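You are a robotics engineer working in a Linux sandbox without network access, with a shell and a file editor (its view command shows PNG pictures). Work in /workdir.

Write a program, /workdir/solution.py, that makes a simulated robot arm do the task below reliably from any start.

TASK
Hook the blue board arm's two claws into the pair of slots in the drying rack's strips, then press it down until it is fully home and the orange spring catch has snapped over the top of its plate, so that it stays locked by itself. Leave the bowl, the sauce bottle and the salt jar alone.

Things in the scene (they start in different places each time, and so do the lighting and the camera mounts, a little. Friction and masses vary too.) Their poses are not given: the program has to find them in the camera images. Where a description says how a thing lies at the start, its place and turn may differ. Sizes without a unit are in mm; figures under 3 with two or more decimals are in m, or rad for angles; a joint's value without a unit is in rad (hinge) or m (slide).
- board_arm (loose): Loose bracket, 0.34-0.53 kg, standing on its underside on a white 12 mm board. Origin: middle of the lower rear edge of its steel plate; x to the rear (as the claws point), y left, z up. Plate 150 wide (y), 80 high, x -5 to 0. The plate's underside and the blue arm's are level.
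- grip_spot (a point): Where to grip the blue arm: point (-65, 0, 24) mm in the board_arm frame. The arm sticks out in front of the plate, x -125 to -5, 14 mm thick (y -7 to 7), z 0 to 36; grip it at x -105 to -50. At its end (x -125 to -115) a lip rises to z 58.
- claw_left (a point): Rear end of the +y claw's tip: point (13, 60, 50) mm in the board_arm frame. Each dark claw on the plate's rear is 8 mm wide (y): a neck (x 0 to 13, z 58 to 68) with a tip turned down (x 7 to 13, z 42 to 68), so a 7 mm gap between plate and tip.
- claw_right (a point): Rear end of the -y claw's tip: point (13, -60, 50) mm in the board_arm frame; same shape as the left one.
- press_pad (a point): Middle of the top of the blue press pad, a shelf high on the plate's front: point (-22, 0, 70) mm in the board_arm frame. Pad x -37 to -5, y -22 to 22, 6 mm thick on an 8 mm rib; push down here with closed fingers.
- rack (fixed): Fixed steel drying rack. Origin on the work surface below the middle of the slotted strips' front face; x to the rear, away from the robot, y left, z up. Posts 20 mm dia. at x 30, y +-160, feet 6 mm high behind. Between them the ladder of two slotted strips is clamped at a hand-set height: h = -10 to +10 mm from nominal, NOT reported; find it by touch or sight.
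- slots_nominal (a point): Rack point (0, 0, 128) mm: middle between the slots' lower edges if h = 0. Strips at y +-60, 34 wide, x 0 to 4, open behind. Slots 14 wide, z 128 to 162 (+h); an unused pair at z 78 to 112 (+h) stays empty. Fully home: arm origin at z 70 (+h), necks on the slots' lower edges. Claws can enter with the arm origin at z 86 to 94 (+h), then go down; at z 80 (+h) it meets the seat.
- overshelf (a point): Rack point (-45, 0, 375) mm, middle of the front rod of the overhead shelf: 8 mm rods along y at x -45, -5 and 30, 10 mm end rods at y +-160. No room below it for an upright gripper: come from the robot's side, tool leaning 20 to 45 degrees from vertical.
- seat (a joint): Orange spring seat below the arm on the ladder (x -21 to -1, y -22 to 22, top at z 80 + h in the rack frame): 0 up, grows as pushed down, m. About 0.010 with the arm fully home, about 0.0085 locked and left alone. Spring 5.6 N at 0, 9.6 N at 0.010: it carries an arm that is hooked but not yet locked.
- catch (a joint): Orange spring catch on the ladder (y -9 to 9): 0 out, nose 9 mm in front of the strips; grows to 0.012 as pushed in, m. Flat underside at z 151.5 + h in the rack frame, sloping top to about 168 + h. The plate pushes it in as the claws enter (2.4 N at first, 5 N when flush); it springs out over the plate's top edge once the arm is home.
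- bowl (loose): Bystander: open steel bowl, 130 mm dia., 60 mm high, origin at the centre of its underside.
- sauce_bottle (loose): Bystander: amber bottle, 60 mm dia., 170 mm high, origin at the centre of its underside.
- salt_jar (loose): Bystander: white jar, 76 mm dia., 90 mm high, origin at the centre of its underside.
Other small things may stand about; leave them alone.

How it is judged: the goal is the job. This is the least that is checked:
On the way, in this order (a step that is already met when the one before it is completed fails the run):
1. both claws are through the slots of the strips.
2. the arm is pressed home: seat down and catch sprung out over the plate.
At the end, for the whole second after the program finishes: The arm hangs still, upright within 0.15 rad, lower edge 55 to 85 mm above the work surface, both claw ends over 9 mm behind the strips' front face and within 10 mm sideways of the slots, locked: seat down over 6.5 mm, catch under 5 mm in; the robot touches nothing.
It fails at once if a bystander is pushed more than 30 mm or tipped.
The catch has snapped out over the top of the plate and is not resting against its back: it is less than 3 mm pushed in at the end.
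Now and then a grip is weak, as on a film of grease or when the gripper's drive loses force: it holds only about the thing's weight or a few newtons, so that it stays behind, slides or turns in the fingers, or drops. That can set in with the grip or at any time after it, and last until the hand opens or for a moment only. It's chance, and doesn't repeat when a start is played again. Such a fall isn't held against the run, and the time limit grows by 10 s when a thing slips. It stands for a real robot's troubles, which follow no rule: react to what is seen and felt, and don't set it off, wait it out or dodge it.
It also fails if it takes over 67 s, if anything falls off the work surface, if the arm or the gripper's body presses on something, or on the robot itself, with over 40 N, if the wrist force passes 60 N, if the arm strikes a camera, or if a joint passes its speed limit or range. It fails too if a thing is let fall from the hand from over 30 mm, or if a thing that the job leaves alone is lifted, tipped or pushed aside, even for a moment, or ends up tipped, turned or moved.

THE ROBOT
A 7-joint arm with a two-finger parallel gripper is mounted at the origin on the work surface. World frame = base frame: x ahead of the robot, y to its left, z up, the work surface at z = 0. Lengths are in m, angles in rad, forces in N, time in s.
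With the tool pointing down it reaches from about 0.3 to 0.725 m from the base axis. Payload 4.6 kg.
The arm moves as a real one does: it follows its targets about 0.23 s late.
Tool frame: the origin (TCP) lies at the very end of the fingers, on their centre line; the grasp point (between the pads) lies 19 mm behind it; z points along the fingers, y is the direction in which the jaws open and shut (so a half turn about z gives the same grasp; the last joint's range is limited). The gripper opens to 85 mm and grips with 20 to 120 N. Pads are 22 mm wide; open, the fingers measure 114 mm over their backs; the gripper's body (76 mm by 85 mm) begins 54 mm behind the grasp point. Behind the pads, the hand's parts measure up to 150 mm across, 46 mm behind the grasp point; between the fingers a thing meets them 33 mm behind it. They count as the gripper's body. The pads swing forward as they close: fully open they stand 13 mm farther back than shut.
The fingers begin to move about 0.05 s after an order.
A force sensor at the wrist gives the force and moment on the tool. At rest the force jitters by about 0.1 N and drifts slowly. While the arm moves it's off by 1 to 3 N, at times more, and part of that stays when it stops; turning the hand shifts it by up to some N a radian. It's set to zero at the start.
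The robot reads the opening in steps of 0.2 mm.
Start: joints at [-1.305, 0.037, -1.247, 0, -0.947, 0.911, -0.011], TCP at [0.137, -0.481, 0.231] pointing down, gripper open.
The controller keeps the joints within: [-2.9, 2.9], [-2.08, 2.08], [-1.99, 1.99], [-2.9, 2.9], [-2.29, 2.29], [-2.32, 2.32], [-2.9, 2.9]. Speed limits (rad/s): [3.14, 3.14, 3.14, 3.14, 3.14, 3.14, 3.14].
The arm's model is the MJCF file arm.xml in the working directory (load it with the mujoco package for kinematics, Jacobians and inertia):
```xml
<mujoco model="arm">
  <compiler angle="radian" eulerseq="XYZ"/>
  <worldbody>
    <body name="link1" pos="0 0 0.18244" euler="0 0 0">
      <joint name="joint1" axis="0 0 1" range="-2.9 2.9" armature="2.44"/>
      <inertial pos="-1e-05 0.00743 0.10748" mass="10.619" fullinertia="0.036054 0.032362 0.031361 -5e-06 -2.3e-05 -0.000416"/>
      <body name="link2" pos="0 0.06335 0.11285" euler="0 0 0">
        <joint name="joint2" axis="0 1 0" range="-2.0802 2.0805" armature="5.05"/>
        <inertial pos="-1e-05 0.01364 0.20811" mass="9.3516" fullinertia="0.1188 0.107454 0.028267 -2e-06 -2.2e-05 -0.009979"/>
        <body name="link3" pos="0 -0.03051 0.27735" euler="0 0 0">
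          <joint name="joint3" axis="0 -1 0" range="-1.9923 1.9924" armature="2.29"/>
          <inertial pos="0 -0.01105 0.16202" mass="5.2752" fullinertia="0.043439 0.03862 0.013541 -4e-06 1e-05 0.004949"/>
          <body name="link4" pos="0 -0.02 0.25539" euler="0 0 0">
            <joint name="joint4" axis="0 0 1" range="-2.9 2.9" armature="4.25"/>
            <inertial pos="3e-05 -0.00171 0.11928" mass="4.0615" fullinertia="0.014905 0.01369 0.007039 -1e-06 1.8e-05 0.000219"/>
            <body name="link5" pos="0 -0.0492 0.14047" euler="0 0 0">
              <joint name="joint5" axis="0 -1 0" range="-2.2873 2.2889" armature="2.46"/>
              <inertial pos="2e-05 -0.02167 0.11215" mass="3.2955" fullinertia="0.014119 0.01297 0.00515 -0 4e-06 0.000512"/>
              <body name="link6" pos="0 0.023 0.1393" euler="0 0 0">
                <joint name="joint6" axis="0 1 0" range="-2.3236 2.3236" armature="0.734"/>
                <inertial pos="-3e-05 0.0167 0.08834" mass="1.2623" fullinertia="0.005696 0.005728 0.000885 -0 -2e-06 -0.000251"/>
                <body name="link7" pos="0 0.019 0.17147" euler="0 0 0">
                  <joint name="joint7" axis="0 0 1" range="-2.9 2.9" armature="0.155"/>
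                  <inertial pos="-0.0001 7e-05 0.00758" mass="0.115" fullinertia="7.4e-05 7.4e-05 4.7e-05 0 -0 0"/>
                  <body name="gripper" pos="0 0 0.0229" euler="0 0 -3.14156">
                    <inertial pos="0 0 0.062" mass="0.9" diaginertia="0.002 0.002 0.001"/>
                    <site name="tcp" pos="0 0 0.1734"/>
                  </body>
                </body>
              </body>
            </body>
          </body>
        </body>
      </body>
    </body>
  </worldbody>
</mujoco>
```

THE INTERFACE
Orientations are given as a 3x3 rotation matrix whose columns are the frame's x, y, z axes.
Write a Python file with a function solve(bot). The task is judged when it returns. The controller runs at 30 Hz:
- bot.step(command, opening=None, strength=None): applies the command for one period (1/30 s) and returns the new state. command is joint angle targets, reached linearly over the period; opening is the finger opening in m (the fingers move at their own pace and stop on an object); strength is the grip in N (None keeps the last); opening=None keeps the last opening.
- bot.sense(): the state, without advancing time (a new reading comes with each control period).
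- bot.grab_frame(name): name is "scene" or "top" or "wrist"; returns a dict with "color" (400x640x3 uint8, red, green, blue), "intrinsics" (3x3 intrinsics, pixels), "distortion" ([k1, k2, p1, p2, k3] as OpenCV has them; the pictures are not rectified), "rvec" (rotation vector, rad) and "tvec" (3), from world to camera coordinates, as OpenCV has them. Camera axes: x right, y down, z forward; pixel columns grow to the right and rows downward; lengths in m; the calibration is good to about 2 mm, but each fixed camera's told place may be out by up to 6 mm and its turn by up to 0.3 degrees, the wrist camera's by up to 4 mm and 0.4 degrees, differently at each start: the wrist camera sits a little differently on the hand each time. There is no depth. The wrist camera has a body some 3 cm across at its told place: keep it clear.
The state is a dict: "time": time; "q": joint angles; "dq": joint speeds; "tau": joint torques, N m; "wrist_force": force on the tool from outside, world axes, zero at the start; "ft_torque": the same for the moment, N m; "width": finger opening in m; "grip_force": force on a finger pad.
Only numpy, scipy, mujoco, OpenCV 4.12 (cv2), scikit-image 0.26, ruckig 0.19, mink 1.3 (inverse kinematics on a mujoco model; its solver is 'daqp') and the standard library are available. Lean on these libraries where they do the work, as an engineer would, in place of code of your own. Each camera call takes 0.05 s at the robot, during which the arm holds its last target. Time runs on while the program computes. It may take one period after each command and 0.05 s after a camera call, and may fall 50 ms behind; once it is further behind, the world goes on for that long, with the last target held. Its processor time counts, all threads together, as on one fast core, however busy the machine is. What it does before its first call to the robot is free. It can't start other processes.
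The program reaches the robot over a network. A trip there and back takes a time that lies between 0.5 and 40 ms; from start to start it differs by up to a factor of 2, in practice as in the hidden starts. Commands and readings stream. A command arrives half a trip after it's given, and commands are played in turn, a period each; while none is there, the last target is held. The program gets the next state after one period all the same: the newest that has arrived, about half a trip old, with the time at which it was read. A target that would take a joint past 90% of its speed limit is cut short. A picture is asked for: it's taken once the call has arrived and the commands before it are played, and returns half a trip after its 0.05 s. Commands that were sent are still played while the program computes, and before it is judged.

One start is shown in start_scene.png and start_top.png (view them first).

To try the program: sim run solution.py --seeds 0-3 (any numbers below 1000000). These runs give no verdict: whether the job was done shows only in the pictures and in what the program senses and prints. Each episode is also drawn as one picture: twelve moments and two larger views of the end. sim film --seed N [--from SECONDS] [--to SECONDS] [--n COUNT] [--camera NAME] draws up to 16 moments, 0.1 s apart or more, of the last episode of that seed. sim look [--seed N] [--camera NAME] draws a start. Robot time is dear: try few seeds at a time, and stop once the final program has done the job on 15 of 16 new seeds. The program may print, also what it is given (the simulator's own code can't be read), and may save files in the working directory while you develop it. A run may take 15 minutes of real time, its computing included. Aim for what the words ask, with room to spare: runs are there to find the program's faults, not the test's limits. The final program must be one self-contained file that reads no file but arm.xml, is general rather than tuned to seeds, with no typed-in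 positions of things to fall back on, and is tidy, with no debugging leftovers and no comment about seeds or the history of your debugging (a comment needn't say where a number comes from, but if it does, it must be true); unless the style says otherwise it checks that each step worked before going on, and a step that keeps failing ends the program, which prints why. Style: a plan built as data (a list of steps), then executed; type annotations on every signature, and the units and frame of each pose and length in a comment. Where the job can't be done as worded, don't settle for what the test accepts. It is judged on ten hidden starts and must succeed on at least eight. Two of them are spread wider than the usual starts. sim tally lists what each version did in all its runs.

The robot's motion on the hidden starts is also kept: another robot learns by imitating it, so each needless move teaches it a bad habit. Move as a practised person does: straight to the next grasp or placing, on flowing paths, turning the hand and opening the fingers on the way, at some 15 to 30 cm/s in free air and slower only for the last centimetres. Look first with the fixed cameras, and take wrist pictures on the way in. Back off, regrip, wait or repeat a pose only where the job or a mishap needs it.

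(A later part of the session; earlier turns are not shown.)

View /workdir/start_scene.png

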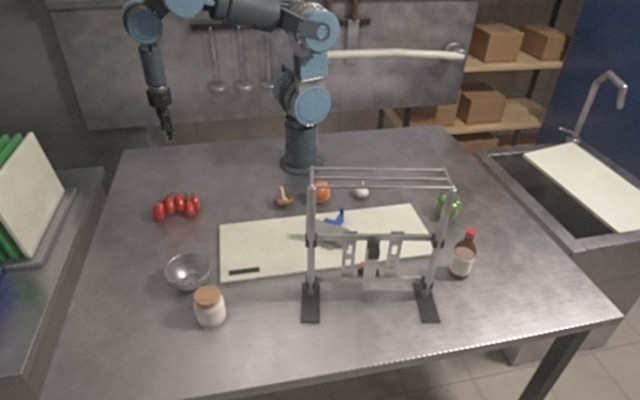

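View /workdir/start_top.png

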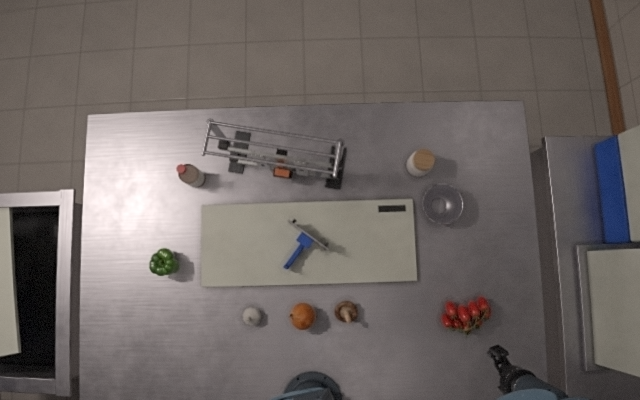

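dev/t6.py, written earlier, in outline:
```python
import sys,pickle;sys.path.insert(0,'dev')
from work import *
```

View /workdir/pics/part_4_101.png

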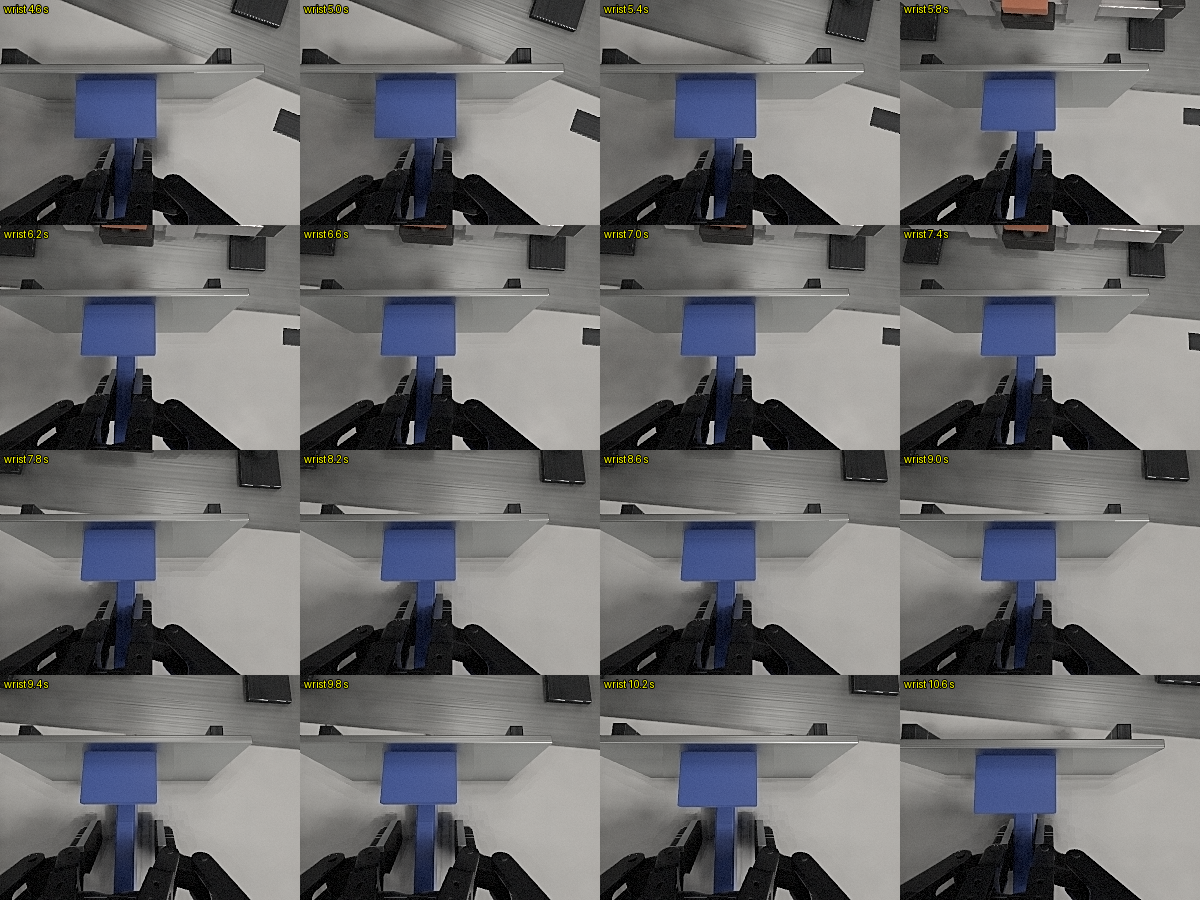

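```bash
cd /workdir && sim run solution.py --seeds 104-109
```

```text
seed 104: ran (12.83 s, 0.34 s of it while the program computed)
  peaks (forces smoothed over 0.04 s; joint_speed as a share of its limit): {'wrist_N': 25.13, 'joint_speed': 0.31}
  printed:
    The bracket is home and the catch is out over its plate.
seed 105: ran (12.64 s, 0.28 s of it while the program computed)
  peaks (forces smoothed over 0.04 s; joint_speed as a share of its limit): {'wrist_N': 30.19, 'joint_speed': 0.46}
  printed:
    The bracket is home and the catch is out over its plate.
seed 106: ran (21.68 s, 1.7 s of it while the program computed)
  peaks (forces smoothed over 0.04 s; joint_speed as a share of its limit): {'wrist_N': 27.03, 'joint_speed': 0.27}
  printed:
    4.5 s, carry to the rack: the grip has lost its force
    9.2 s, line up with the slots: the bracket has shifted in the fingers
    The bracket is home and the catch is out over its plate.
seed 107: ran (12.66 s, 0.26 s of it while the program computed)
  peaks (forces smoothed over 0.04 s; joint_speed as a share of its limit): {'wrist_N': 29.39, 'joint_speed': 0.55}
  printed:
    The bracket is home and the catch is out over its plate.
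seed 108: ran (18.28 s, 1.12 s of it while the program computed)
  peaks (forces smoothed over 0.04 s; joint_speed as a share of its limit): {'wrist_N': 25.92, 'joint_speed': 0.33}
  printed:
    5.9 s, line up with the slots: the bracket has shifted in the fingers
    The bracket is home and the catch is out over its plate.
seed 109: ran (13.32 s, 0.33 s of it while the program computed)
  peaks (forces smoothed over 0.04 s; joint_speed as a share of its limit): {'wrist_N': 30.67, 'joint_speed': 0.31}
  printed:
    The bracket is home and the catch is out over its plate.
seed 104 drawn, picture: /workdir/pics/film_31_104.png
seed 105 drawn, picture: /workdir/pics/film_31_105.png
seed 106 drawn, picture: /workdir/pics/film_31_106.png
seed 107 drawn, picture: /workdir/pics/film_31_107.png
seed 108 drawn, picture: /workdir/pics/film_31_108.png
seed 109 drawn, picture: /workdir/pics/film_31_109.png
6 run
```

```bash
cd /workdir && sim film --seed 108 --from 4.4 --to 6.65 --n 16 --camera wrist; sim film --seed 106 --from 7.4 --to 9.65 --n 16 --camera wrist
```

```text
picture: /workdir/pics/part_5_108.png
picture: /workdir/pics/part_6_106.png
```

View /workdir/pics/part_5_108.png

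View /workdir/pics/part_6_106.png

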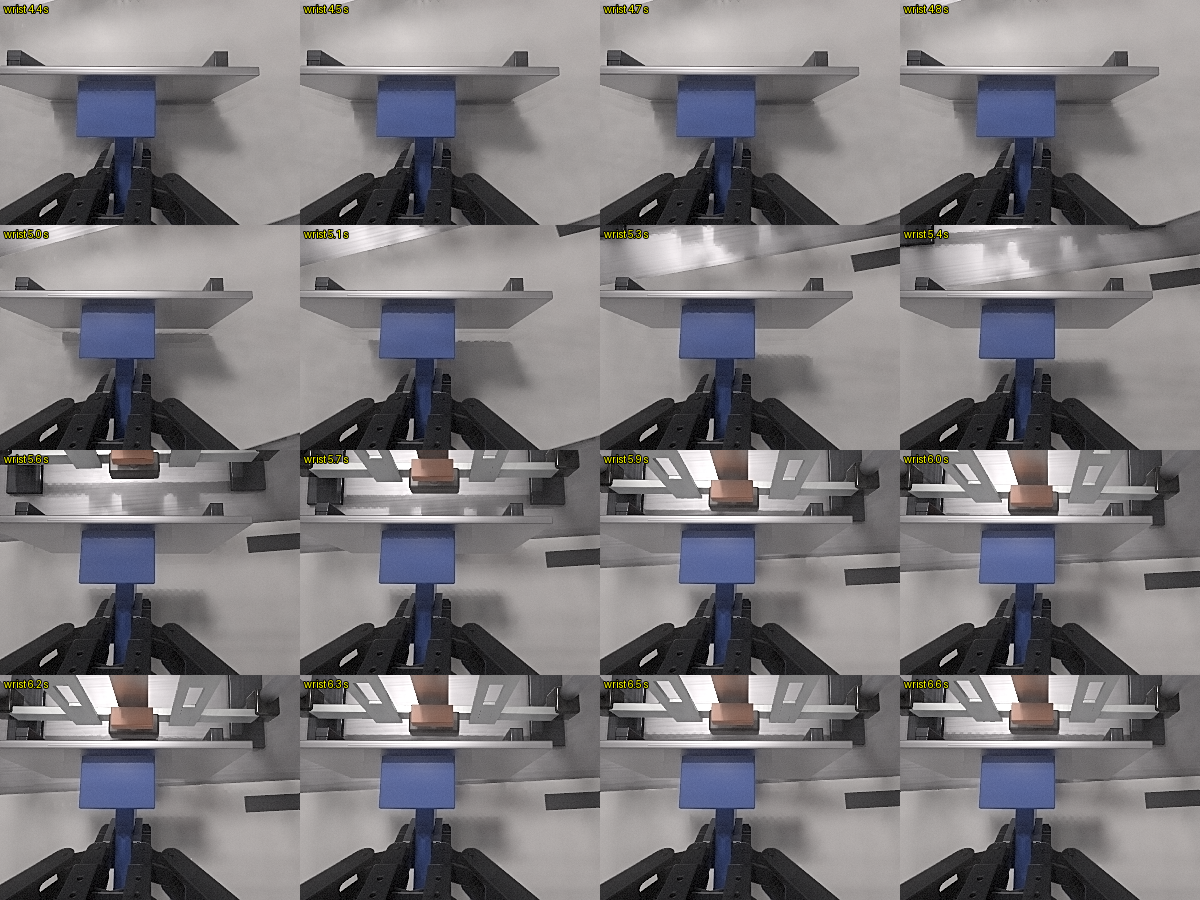

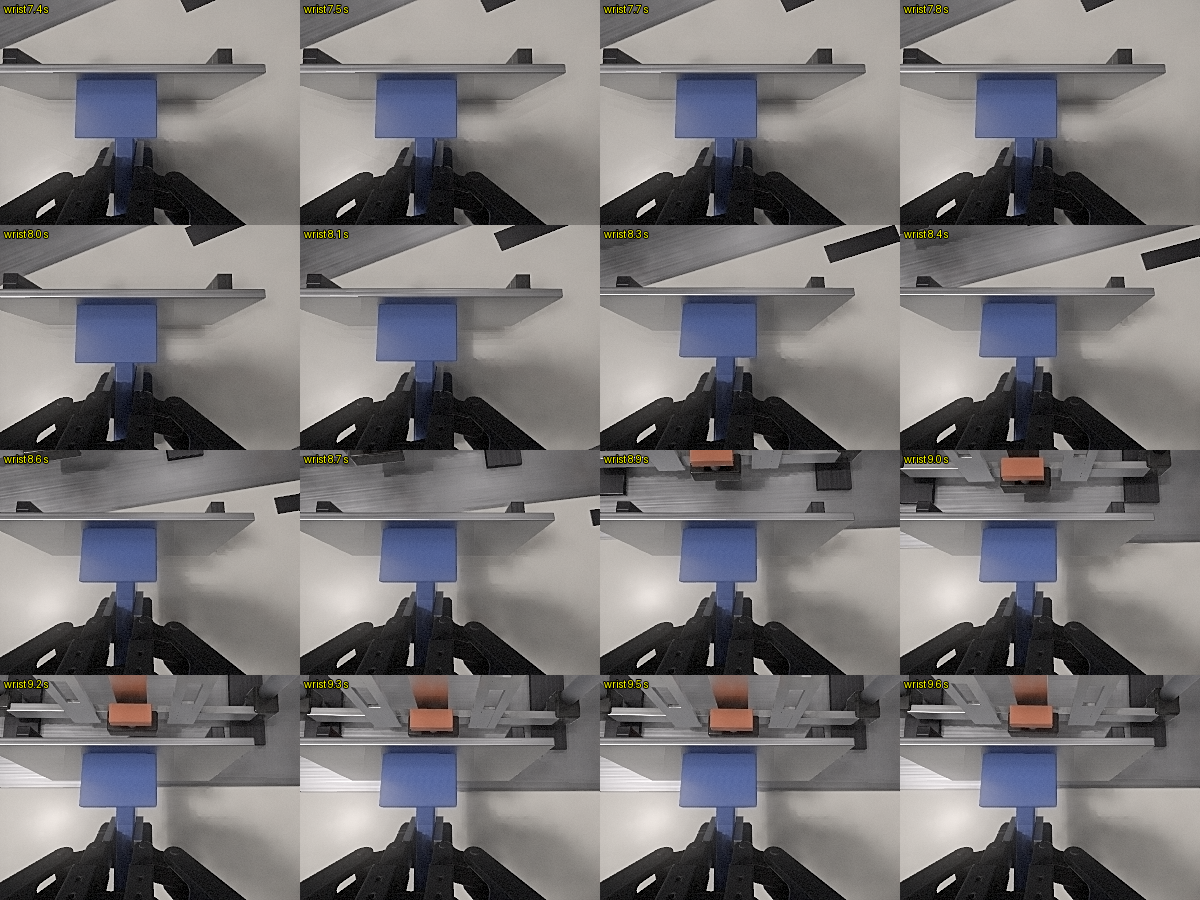

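```bash
cd /workdir && sim run solution.py --seeds 110-115
```

```text
seed 110: ran (12.1 s, 0.28 s of it while the program computed)
  peaks (forces smoothed over 0.04 s; joint_speed as a share of its limit): {'wrist_N': 26.14, 'joint_speed': 0.3}
  printed:
    The bracket is home and the catch is out over its plate.
seed 111: ran (18.69 s, 1.71 s of it while the program computed)
  peaks (forces smoothed over 0.04 s; joint_speed as a share of its limit): {'wrist_N': 31.65, 'joint_speed': 0.37}
  printed:
    4.6 s, carry to the rack: the grip has lost its force
    8.0 s, carry to the rack: the grip has lost its force
    The bracket is home and the catch is out over its plate.
seed 112: ran (17.63 s, 0.63 s of it while the program computed)
  peaks (forces smoothed over 0.04 s; joint_speed as a share of its limit): {'wrist_N': 7.13, 'joint_speed': 0.52}
  printed:
    7.6 s, line up with the slots: the wrist camera did not find the slots
    10.5 s, line up with the slots: the wrist camera did not find the slots
    13.2 s, line up with the slots: the wrist camera did not find the slots
    16.0 s, line up with the slots: the wrist camera did not find the slots
    Giving up: 'line up with the slots' keeps failing: the wrist camera did not find the slots
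seed 113: ran (12.33 s, 0.21 s of it while the program computed)
  peaks (forces smoothed over 0.04 s; joint_speed as a share of its limit): {'wrist_N': 25.63, 'joint_speed': 0.22}
  printed:
    The bracket is home and the catch is out over its plate.
seed 114: ran (12.02 s, 0.21 s of it while the program computed)
  peaks (forces smoothed over 0.04 s; joint_speed as a share of its limit): {'wrist_N': 28.41, 'joint_speed': 0.45}
  printed:
    The bracket is home and the catch is out over its plate.
seed 115: ran (12.69 s, 0.26 s of it while the program computed)
  peaks (forces smoothed over 0.04 s; joint_speed as a share of its limit): {'wrist_N': 25.19, 'joint_speed': 0.52}
  printed:
    The bracket is home and the catch is out over its plate.
seed 110 drawn, picture: /workdir/pics/film_37_110.png
seed 111 drawn, picture: /workdir/pics/film_37_111.png
seed 112 drawn, picture: /workdir/pics/film_37_112.png
seed 113 drawn, picture: /workdir/pics/film_37_113.png
seed 114 drawn, picture: /workdir/pics/film_37_114.png
seed 115 drawn, picture: /workdir/pics/film_37_115.png
6 run
```

View /workdir/pics/film_37_112.png

```bash
cd /workdir && sim run dev/run.py --seeds 112
```

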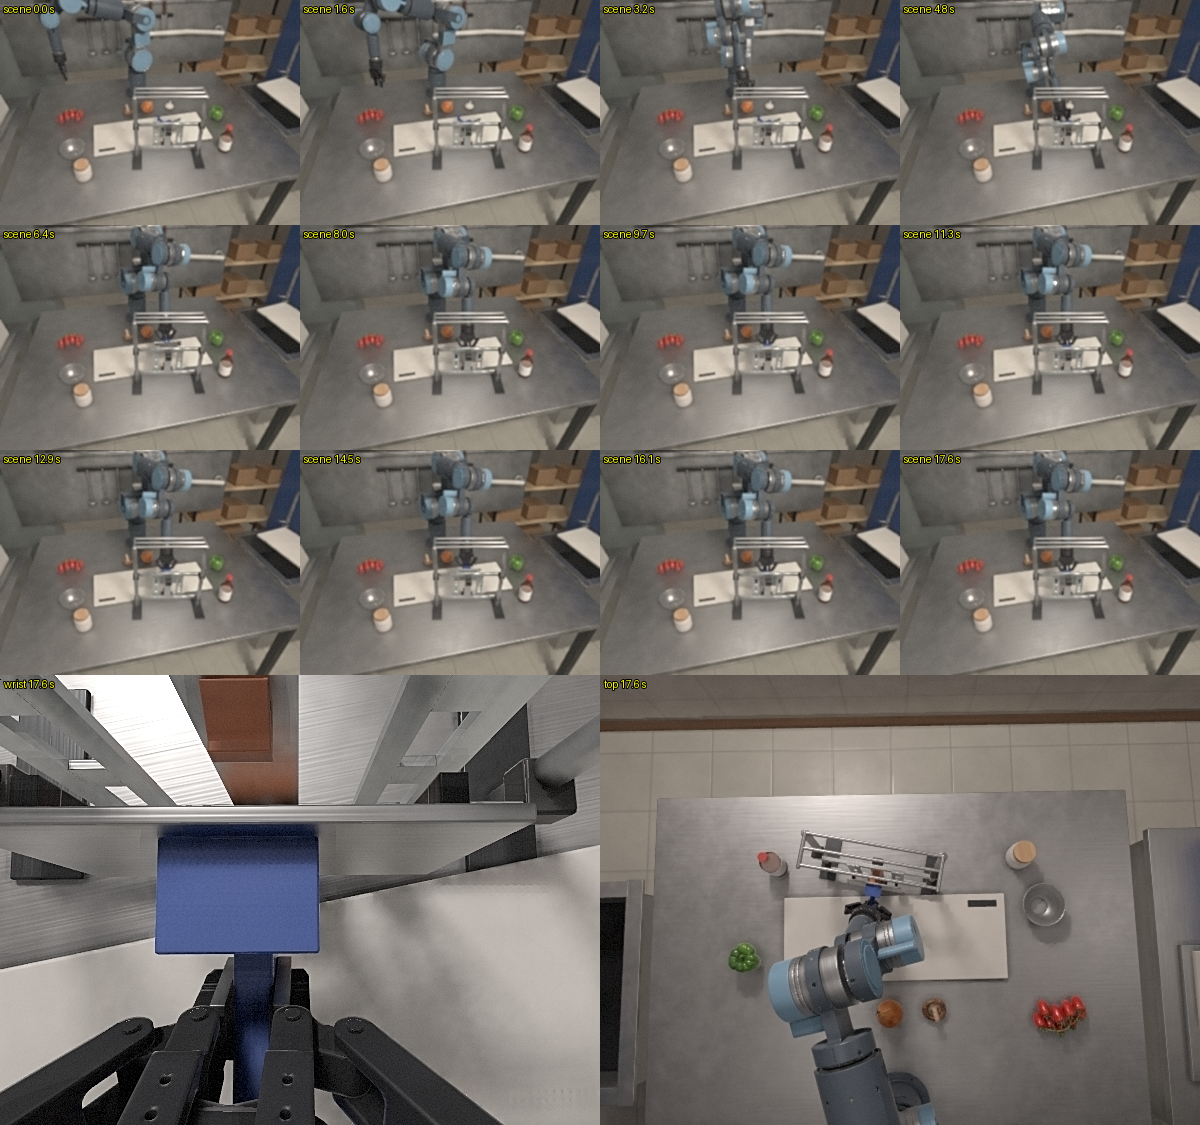

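```text
seed 112: ran (21.87 s, 1.11 s of it while the program computed)
  peaks (forces smoothed over 0.04 s; joint_speed as a share of its limit): {'wrist_N': 29.2, 'joint_speed': 0.54}
  printed:
    /workdir/dev/logs/17753516298.pkl
    survey 0.73 [ 0.53   0.116  0.012  0.39  -0.    -0.   ] [ 0.671  0.057  0.    -0.182]
    0.13 reach over the bracket
      bracket 0.7 [531.8 111.   12.   23.   -0.    0. ]
    3.53 come down round the arm
      bracket 0.86 [531.2 107.   12.   22.3  -0.    0.1]
    4.64 grip the arm
      hold 0.92 [-57.4   0.2  24.7  -0.1   0.1  -0.1]
    5.03 carry to the rack
    5.2 s, carry to the rack: the grip has lost its force
      search [0.88 0.88 0.62] [ 57.4  -0.  -24.1  -0.1  -0.2   0.5]
    5.73 bring the bracket down
    6.51 set the bracket down
    6.97 let go
    7.17 see how the bracket stands
      search [0.86 0.86 0.  ] [530.9 106.9  13.4  22.3  -0.3   0.5]
    7.55 settle round the arm
    8.29 grip the arm
      hold 0.94 [-58.    0.1  25.2  -0.    0.   -0. ]
    8.67 carry to the rack
      grip 0.96 0.49.98 line up with the slots
      grip 0.75 0.3  rack 0.45 [671.8  53.    0.  -10.4] [-76.3   0.7  92.7]
      grip 0.83 0.2  rack 0.55 [671.9  53.    0.  -10.4] [-55.2  -0.4  92.1]
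      grip 0.94 0.4  rack 0.53 [671.8  53.    0.  -10.4] [-38.3  -0.1  90.2]
    11.1 s, line up with the slots: the wrist camera did not find the slots
    11.48 draw back from the slots
    12.38 line up with the slots
      grip 0.86 0.1  rack 0.72 [664.8  46.7   7.5 -11.8] [-63.2   6.   82.8]
      grip 0.89 0.4  rack 0.66 [664.8  46.7   7.9 -11.8] [-50.2   3.4  85.5]
      grip 0.93 0.3  rack 0.57 [664.8  46.7   8.  -11.8] [-36.6   0.7  88.6]
    13.8 s, line up with the slots: the wrist camera did not find the slots
    14.22 draw back from the slots
    15.12 line up with the slots
      grip 0.71 0.4  rack 0.79 [664.7  46.7   7.8 -11.8] [-68.8   0.1  90.4]
      grip 0.88 0.3  rack 0.75 [664.8  46.8   8.  -11.8] [-53.3  -0.   90.2]
      grip 0.93 0.4  rack 0.6 [664.9  46.8   8.1 -11.7] [-37.4  -0.1  89.6]
    16.52 put the claws through
      grip 0.98 0.6  through [-1.5 -0.  89.5] [-4.3  0.4 -0.2]
    17.82 lower onto the seat
    18.66 press home
      home [-0.2  0.  68.4] [-17.   -0.5  21.9]
      catch [[0.5  0.51 0.5  0.54 0.53 0.54]]
    19.48 let go
    19.68 leave the bracket
      locked True [-0.8  0.1 71.   0.3 -0.1 -0.1]
      catch [[0.53 0.53 0.5  0.54 0.54 0.54]]
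    The bracket is home and the catch is out over its plate.
seed 112 drawn, picture: /workdir/pics/film_38_112.png
1 run
```

```bash
cd /workdir && cat dev/t4.py; cat dev/show.py; ls -la dev/logs | tail -30; python dev/show.py dev/logs/17753516298.pkl 8
```

```text
import time,sys,pickle,glob,io,contextlib;sys.path.insert(0,'dev')
from work import *
np.set_printoptions(suppress=True,precision=2,linewidth=200)
m=mujoco.MjModel.from_xml_path('arm.xml');d=mujoco.MjData(m)
def H(q):
    d.qpos[:]=q;mujoco.mj_kinematics(m,d);T=np.eye(4);T[:3,:3]=d.site_xmat[0].reshape(3,3);T[:3,3]=d.site_xpos[0];return T@inv(TCP)
for f in sorted(glob.glob('dev/logs/162*.pkl')):
    log,fr=pickle.load(open(f,'rb'));P=[Picture(x[1]) for x in fr];cam=inv(H(fr[0][2]['q']))@P[0].camera
    sn=lambda i:(P[i],P[i].camera@inv(cam),[(fingers(fr[i][2]['width']),P[i].camera@inv(cam)@TCP)])
    s=Scene();s.survey(P[1])
    for i,r in((2,32),(3,6)): s.fit(P[i],[BRACKET],r,*sn(i)[1:])
    s.attach(sn(4)[1]);s.fit(P[4],[BRACKET],24,*sn(4)[1:])
    for i in (5,6,7,8):
        out=[]
        for pert in ([0]*6,[.001,0,0,0,0,0],[.002,0,0,0,0,0],[0,0,.003,0,0,0],[0,0,.006,0,0,0],[0,0,0,0,.017,0],[0,0,0,0,.035,0],[0,0,0,0,.07,0],np.r_[TOOL_AXIS*.002,0,0,0],np.r_[TOOL_AXIS*.004,0,0,0]):
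            t=copy.deepcopy(s);t.bracket=inv(nudge(np.array(pert,float)))@t.bracket;t.loosen(BRACKET_PART,CREEP_SPREAD);q=t.fit(P[i],[BRACKET],11,*sn(i)[1:],least=0);out.append(f'{q:.2f}/{1e3*np.linalg.norm(apply(t.bracket,BRACKET.points)-apply(s.bracket,BRACKET.points),axis=1).max():.1f}')
        print(i,*out)
    # rack acquisition from perturbed priors
    ref=copy.deepcopy(s);ref.fit(P[5],[LADDER,FEET],44,*sn(5)[1:]);ref.fit(P[6],[LADDER,FEET],0,*sn(6)[1:])
    print('prior',s.rack*1e3,'ref',ref.rack*1e3);rng=np.random.default_rng(0)
    for i in (5,6,7):
        R=[]
        for k in range(40):
            t=copy.deepcopy(s);t.rack=ref.rack+rng.uniform(-1,1,4)*[.009,.009,0,.025];t.rack[2]+=rng.uniform(-.011,.011)
            t.loosen(RACK_PART,RACK_SPREAD);t0=time.process_time();q=t.fit(P[i],[LADDER,FEET],35,*sn(i)[1:],least=0);R.append((q,np.abs((t.rack-ref.rack)*[1e3,1e3,1e3,100]).max()))
        R=np.array(R);print('  acquire',i,round(time.process_time()-t0,3),'good',(R[:,1]<1.5).sum(),'minq good',R[R[:,1]<1.5,0].min().round(2),'bad:',R[R[:,1]>=1.5][np.argsort(-R[R[:,1]>=1.5,0])][:5].tolist().__repr__()[:0],R[R[:,1]>=1.5][np.argsort(-R[R[:,1]>=1.5,0])][:5].ravel())
import sys,pickle,cv2,numpy as np
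log,fr=pickle.load(open(sys.argv[1],'rb'))
a=[]
for n,f,s in fr[int(sys.argv[2]) if len(sys.argv)>2 else 2:][:15]:
    im=f['color'][:,:,::-1].copy();cv2.putText(im,f"{n} {s['time']:.2f}",(5,390),0,.6,(0,255,255),1);a.append(im)
while len(a)%3:a.append(a[0]*0)
cv2.imwrite('/workdir/dev/m.png',np.vstack([np.hstack(a[i:i+3]) for i in range(0,len(a),3)]))
total 201108
drwxr-xr-x 2 agent agent     4096 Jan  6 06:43 .
drwxr-xr-x 4 agent agent     4096 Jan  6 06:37 ..
-rw-r--r-- 1 agent agent  8656280 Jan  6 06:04 15442657951.pkl
-rw-r--r-- 1 agent agent  9373543 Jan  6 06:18 16279174968.pkl
-rw-r--r-- 1 agent agent  9374053 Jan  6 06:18 16279246505.pkl
-rw-r--r-- 1 agent agent  9397003 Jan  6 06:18 16279263036.pkl
-rw-r--r-- 1 agent agent  9380173 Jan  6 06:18 16279463038.pkl
-rw-r--r-- 1 agent agent 14106613 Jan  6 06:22 16507246134.pkl
-rw-r--r-- 1 agent agent  9372523 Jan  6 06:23 16571309280.pkl
-rw-r--r-- 1 agent agent 13298042 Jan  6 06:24 16618813085.pkl
-rw-r--r-- 1 agent agent 16505788 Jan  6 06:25 16688648392.pkl
-rw-r--r-- 1 agent agent 12489981 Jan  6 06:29 16945335602.pkl
-rw-r--r-- 1 agent agent 25026659 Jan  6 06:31 16999482961.pkl
-rw-r--r-- 1 agent agent 29088878 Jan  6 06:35 17213001919.pkl
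-rw-r--r-- 1 agent agent 12489471 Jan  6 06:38 17464959281.pkl
-rw-r--r-- 1 agent agent 10145895 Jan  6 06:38 17464987817.pkl
-rw-r--r-- 1 agent agent 17185311 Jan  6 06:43 17753516298.pkl
```

```bash
cd /workdir && cat > dev/t5.py <<'EOF'
import time,sys,pickle,glob;sys.path.insert(0,'dev')
from work import *
np.set_printoptions(suppress=True,precision=2,linewidth=200)
m=mujoco.MjModel.from_xml_path('arm.xml');d=mujoco.MjData(m)
def H(q):
    d.qpos[:]=q;mujoco.mj_kinematics(m,d);T=np.eye(4);T[:3,:3]=d.site_xmat[0].reshape(3,3);T[:3,3]=d.site_xpos[0];return T@inv(TCP)
def load(f,hold):
    log,fr=pickle.load(open(f,'rb'));P=[Picture(x[1]) for x in fr];cam=inv(H(fr[0][2]['q']))@P[0].camera
    sn=lambda i:(P[i].camera@inv(cam),[(fingers(fr[i][2]['width']),P[i].camera@inv(cam)@TCP)])
    s=Scene();s.survey(P[1])
    for i in (2,3):
        s.loosen(BRACKET_PART, STANDING_SPREAD * [1, 1, 0, 0, 0, 0.1]);s.fit(P[i],[BRACKET],32,*sn(i))
    s.attach(sn(hold)[0]);s.fit(P[hold],[BRACKET],24,*sn(hold))
    return fr,P,sn,s
def draw(fr,P,sn,s,i):
    im=cv2.resize(fr[i][1]['color'][:,:,::-1],None,fx=1.5,fy=1.5);hand,bl=sn(i);p=P[i]
    frames=s.placed(np.zeros(17),p.camera,hand);bl=[(a,inv(p.camera)@b) for a,b in bl]
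    for sh in (LADDER,FEET):
        l=p.outline(sh,frames[sh],[o for o in frames.items() if o[0] is not sh]+bl);px=p.pixels(apply(frames[sh],l.points))
        t,f=p.nearest_edges(l,px,2);ok=f&(np.linalg.norm(t-px,axis=1)<1.5)
        for q,o in zip(px,ok):cv2.circle(im,tuple(np.round((q+.5)*1.5-.5).astype(int)),2,(0,255,0) if o else (0,0,255),-1)
    return im
if __name__=='__main__':
    fr,P,sn,s=load('dev/logs/17753516298.pkl',7)
    print([(i,round(x[2]['time'],1)) for i,x in enumerate(fr)])
    ref=copy.deepcopy(s);ref.rack=np.array([.6648,.0468,.008,-11.8*DEG])
    for i in (15,16): print(ref.fit(P[i],[LADDER,FEET],0,*sn(i)))
    ims=[]
    for i in (9,10,11):
        t=copy.deepcopy(s);t.loosen(RACK_PART,RACK_SPREAD);q=t.fit(P[i],[LADDER,FEET],35,*sn(i),least=0);print(i,q,t.rack*[1e3,1e3,1e3,57.3])
        r=copy.deepcopy(ref);print('  ref',r.fit(P[i],[LADDER,FEET],0,*sn(i),least=0),r.rack*[1e3,1e3,1e3,57.3])
        ims.append(np.hstack([draw(fr,P,sn,t,i),draw(fr,P,sn,r,i)])[:380])
    cv2.imwrite('dev/m.png',np.vstack(ims))
EOF
python dev/t5.py
```

View /workdir/dev/m.png

```text
survey 0.73 [ 0.53  0.12  0.01  0.39 -0.   -0.  ] [ 0.67  0.06  0.   -0.18]
[(0, 0.1), (1, 0.1), (2, 3.3), (3, 3.8), (4, 5.0), (5, 5.7), (6, 7.5), (7, 8.7), (8, 9.1), (9, 10.1), (10, 10.5), (11, 10.8), (12, 12.9), (13, 13.2), (14, 13.6), (15, 15.6), (16, 16.0), (17, 16.3), (18, 17.8), (19, 19.5), (20, 20.5), (21, 20.6)]
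0.7850162866449512
0.7504798464491362
9 0.44954128440366975 [666.95  47.16   3.89  -8.38]
  ref 0.5597579425113465 [664.87  46.73   7.78 -11.64]
10 0.5599250936329588 [667.96  46.57   0.06  -9.18]
  ref 0.6816546762589927 [664.62  46.84   7.91 -11.67]
11 0.5563218390804597 [666.33  47.33   2.6  -10.98]
  ref 0.6065573770491803 [664.71  46.78   8.02 -11.59]
```

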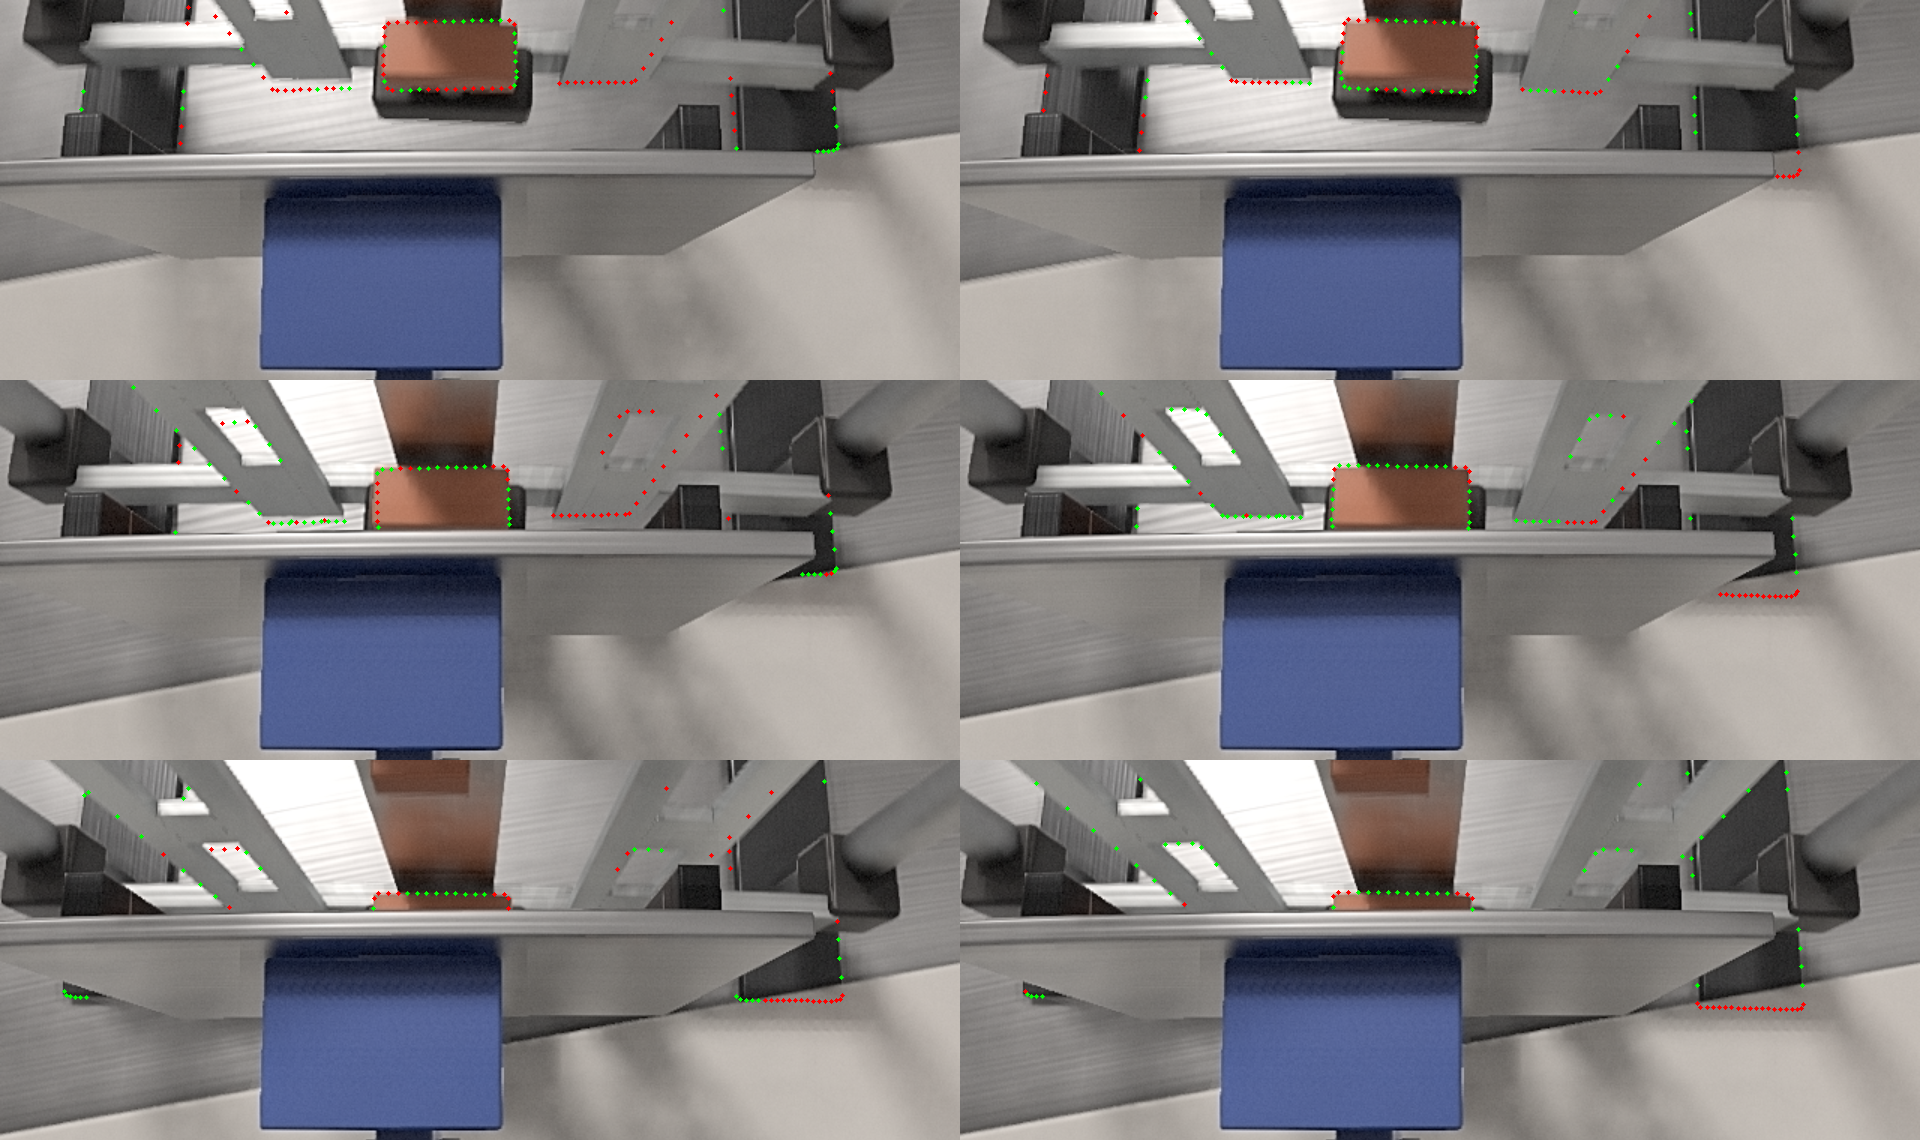

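```bash
cd /workdir && cat > dev/mkset.py <<'EOF'
"""Collects the line-up frames of all logs, with a reference scene for each."""
import sys;sys.path.insert(0,'dev')
from t5 import *
out=[]
for f in sorted(glob.glob('dev/logs/*.pkl')):
    log,fr=pickle.load(open(f,'rb'))
    if len(fr)<8: continue
    P=[Picture(x[1]) for x in fr];cam=inv(H(fr[0][2]['q']))@P[0].camera
    sn=lambda i:(P[i].camera@inv(cam),[(fingers(fr[i][2]['width']),P[i].camera@inv(cam)@TCP)])
    s=Scene();s.survey(P[1])
    for i in (2,3):
        s.loosen(BRACKET_PART, STANDING_SPREAD * [1, 1, 0, 0, 0, 0.1]);s.fit(P[i],[BRACKET],32,*sn(i))
    s.attach(sn(4)[0]);s.fit(P[4],[BRACKET],24,*sn(4))
    items=[]
    for i in range(5,len(fr)):
        c=coords(inv(s.ladder)@sn(i)[0])
        if -.15<c[0]<-.085 and abs(c[1])<.02 and .095<c[2]<.135 and fr[i][2]['width']<.013:
            t=copy.deepcopy(s);t.forget(BRACKET_PART,SLIP_SPREAD/4)
            if t.fit(P[i],[BRACKET],16,*sn(i))>.6: items.append((i,t))
    if len(items)<3: print(f,'skip',len(items));continue
    best=None
    for h in (-.008,0,.008):
        ref=copy.deepcopy(s);ref.rack[2]=h;ref.loosen(RACK_PART,RACK_SPREAD);Q=[]
        if '17753516298' in f: ref.rack=np.array([.6648,.0468,.008,-11.8*DEG])
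        for k,(i,t) in enumerate(items[::-1][1:]+items):
            ref.bracket=t.bracket;Q.append(ref.fit(P[i],[LADDER,FEET],35 if k==0 and '17753516298' not in f else 0,*sn(i),least=0))
        if best is None or np.mean(Q)>best[0]:best=(np.mean(Q),ref,Q)
    ref=best[1];print(f,[i for i,_ in items],np.round(best[2],2),ref.rack*[1e3,1e3,1e3,57.3],(s.rack-ref.rack)*[1e3,1e3,1e3,57.3])
    out.append(dict(name=f,ref=(ref.rack,ref.camera_error),cam=cam,items=[(fr[i][1],fr[i][2]['width'],t.__dict__) for i,t in items]))
pickle.dump(out,open('dev/set.pkl','wb'))
EOF
python dev/mkset.py | grep -v ^survey
```

```text
Traceback (most recent call last):
  File "/workdir/dev/mkset.py", line 10, in <module>
    s=Scene();s.survey(P[1])
              ~~~~~~~~^^^^^^
  File "/workdir/dev/work.py", line 503, in survey
    raise Mishap("the top camera does not show the bracket and the rack")
work.Mishap: the top camera does not show the bracket and the rack
```

```bash
cd /workdir && sed -i "s/    if len(fr)<8: continue/    if len(fr)<8 or fr[1][0]!='top': continue/" dev/mkset.py && python dev/mkset.py | grep -v ^survey
```

```text
dev/logs/16279174968.pkl [5, 6, 7] [0.83 0.84 0.84 0.84 0.77] [698.62   4.2    0.42   7.1 ] [-1.62  0.71 -0.42  0.21]
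dev/logs/16279246505.pkl [5, 6, 7] [0.83 0.86 0.86 0.83 0.82] [716.87  11.76   0.74  -2.73] [ 0.97  0.29 -0.74  0.55]
dev/logs/16279263036.pkl [5, 6, 7] [0.97 1.   1.   0.97 0.99] [704.91 -59.03   2.33  -5.89] [ 2.77  0.04 -2.33  0.25]
dev/logs/16279463038.pkl [5, 6, 7] [0.86 0.8  0.8  0.88 0.82] [687.01 138.06  -9.65  -6.59] [-2.76  0.27  9.65  0.61]
dev/logs/16507246134.pkl [11, 12, 13] [0.96 0.95 0.95 0.96 0.96] [708.35 -20.71  -1.19  -5.41] [-2.1  -1.06  1.19  0.29]
dev/logs/16571309280.pkl skip 0
dev/logs/16618813085.pkl [10, 11, 12] [0.88 0.92 0.92 0.88 0.93] [703.4  -31.17  -0.17   6.03] [ 0.16 -0.06  0.17  0.47]
dev/logs/16688648392.pkl [14, 15, 16] [0.89 0.93 0.93 0.89 0.97] [700.9  -29.26   3.97  -8.19] [ 0.39  0.21 -3.97  0.07]
dev/logs/16945335602.pkl skip 0
dev/logs/16999482961.pkl [6, 7, 17, 18, 19] [0.8  0.72 0.83 0.81 0.83 0.82 0.72 0.81 0.78] [704.24   5.     5.71 -10.79] [ 1.65  1.8  -5.71  0.61]
dev/logs/17213001919.pkl [6, 7, 22, 23, 24, 30, 31, 32] [0.87 0.86 0.79 0.81 0.84 0.83 0.72 0.73 0.83 0.83 0.85 0.8  0.85 0.83 0.77] [704.25   5.28   6.39 -10.7 ] [ 1.93  2.47 -6.39  0.52]
dev/logs/17464959281.pkl [9, 10, 11] [0.96 0.95 0.95 0.95 0.92] [710.11  95.16  -6.41  10.15] [-0.38  1.    6.41  0.59]
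dev/logs/17464987817.pkl [6, 7, 8] [0.95 0.94 0.94 0.95 0.93] [712.23   6.65   5.88  -6.55] [ 0.95  1.68 -5.88 -0.12]
dev/logs/17753516298.pkl [9, 10, 11, 12, 13, 14, 15, 16, 17] [0.76 0.76 0.59 0.65 0.72 0.62 0.69 0.59 0.58 0.69 0.62 0.73 0.67 0.6  0.76 0.76 0.6 ] [665.3   46.71   7.99 -11.58] [ 6.53  6.2  -7.99  1.17]
```

```bash
cd /workdir && cat > dev/t6.py <<'EOF'
import sys;sys.path.insert(0,'dev')
from t5 import *
D=pickle.load(open('dev/set.pkl','rb'))
def item(e,k,ref=True):
    f,w,dd=e['items'][k];s=Scene();s.__dict__=copy.deepcopy(dd);p=Picture(f);hand=p.camera@inv(e['cam'])
    if ref: s.rack,s.camera_error=e['ref'][0].copy(),e['ref'][1].copy()
    return s,p,hand,[(fingers(w),hand@TCP)],f
def wire(im,p,T,b,z,col):
    for a in itertools.product((0,1),repeat=3):
        for ax in range(3):
            if a[ax]: continue
            c=list(a);c[ax]=1
            A,B=(np.array([b[2*i+v[i]] for i in range(3)])*MM for v in (a,c))
            px=p.pixels(apply(T,np.linspace(A,B,12)))
            cv2.polylines(im,[np.round(((px+.5)*z-.5)*8).astype(np.int32)],False,col,1,cv2.LINE_AA,3)
if __name__=='__main__':
    ims=[]
    for e,k in((D[2],0),(D[2],1),(D[4],0)):
        s,p,hand,bl,f=item(e,k);z=3;im=cv2.resize(f['color'][:,:,::-1],None,fx=z,fy=z,interpolation=cv2.INTER_CUBIC)
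        im=(255*(im/255.)**.7).astype(np.uint8)
        T=s.placed(np.zeros(17),p.camera,hand)[LADDER]
        for b in [(0,4,-16,16,30,200),(-23,0,-28,28,40,58),(0,4,43,77,30,200),(4,16,0,150,33,52),(12,48,143,177,25,60),(-9,0,-9,9,151.5,168)]: wire(im,p,T,b,z,(0,255,0))
        ims.append(im[:400])
    cv2.imwrite('dev/m.png',np.vstack(ims))
EOF
python dev/t6.py
```

View /workdir/dev/m.png

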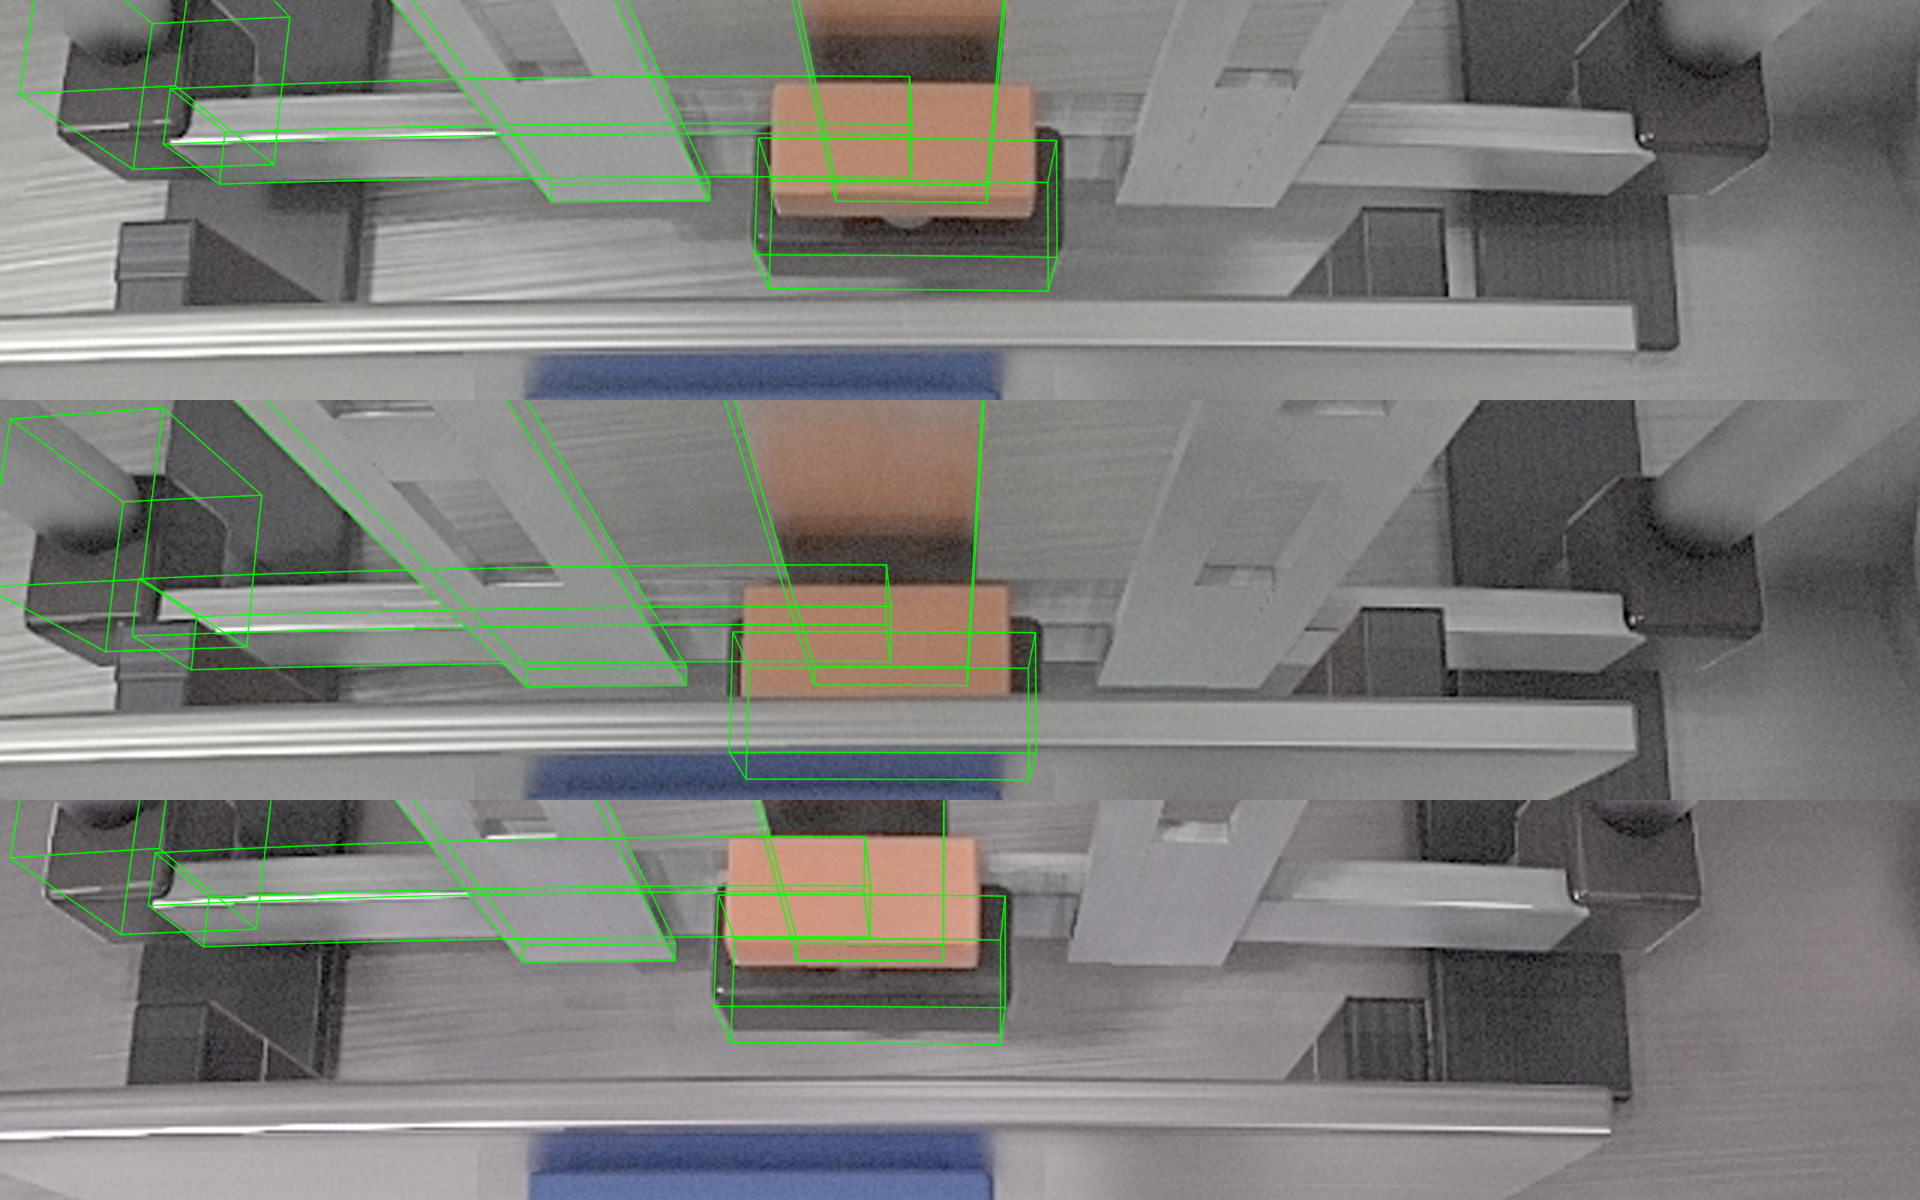

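```bash
cd /workdir && cat > dev/t7.py <<'EOF'
import sys;sys.path.insert(0,'dev')
from t6 import *
from scipy.optimize import least_squares
I=[item(e,k) for e in D for k in range(len(e['items'])) if k<3 or '177535' in e['name']]
base=[(ORANGE, -21, -1, -22, 22, 71, 80), (HIDDEN, -9, 0, -9, 9, 151.5, 168),(HIDDEN, 0, 4, -16, 16, 30, 200),*mirrored((HIDDEN,0,4,43,77,30,200),(HIDDEN, 20, 40, 150, 170, 53, 375))]
base[0]=(HIDDEN,)+base[0][1:]
def score(boxes,extra):
    sh=Shape(base+extra+boxes);tot=[];
    for s,p,hand,bl,f in I:
        F=s.placed(np.zeros(17),p.camera,hand)
        l=p.outline(sh,F[LADDER],[(BRACKET,F[BRACKET])])
        if len(l.points)==0: continue
        px=p.pixels(apply(F[LADDER],l.points));c=p.contrast(l,px,0)[:,0];tot.append(np.tanh(np.clip(c,0,None)/6))
    return np.concatenate(tot).mean()
def opt(make,v,extra):
    v=np.array(v,float);best=score(make(v),extra)
    for step in (2,2,1,1,.5,.5,.25):
        for i in range(len(v)):
            for sg in (1,-1):
                while True:
                    w=v.copy();w[i]+=sg*step
                    if abs(w[i]-v0[i])>8:break
                    sc=score(make(w),extra)
                    if sc>best+1e-4:best,v=sc,w
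                    else:break
    print(v,round(best,3));return v
bar=[(HIDDEN,4,16,-150,150,32,48)]
for v0 in ([16,44,146,174,30,50],[15,45,145,175,28,52]): opt(lambda v:mirrored((DARK,*v)),v0,bar)
v0=[-23,0,28,40,58];opt(lambda v:[(DARK,v[0],v[1],-v[2],v[2],v[3],v[4])],v0,bar)
v0=[4,16,32,48];opt(lambda v:[(STEEL,v[0],v[1],-146,146,v[2],v[3])],v0,mirrored((HIDDEN,16,44,146,174,30,50))+[(HIDDEN,-23,0,-28,28,40,58)])
EOF
time python dev/t7.py
```

```text
[ 12.75  37.   146.   176.    32.25  50.  ] 0.344
[ 12.5   40.25 150.   174.75  32.5   51.5 ] 0.25
[-20.75   2.5   29.    41.5   57.25] 0.587
[ 1.75 14.   38.   50.  ] 0.72

real	0m18.096s
user	0m18.421s
sys	0m0.240s
```

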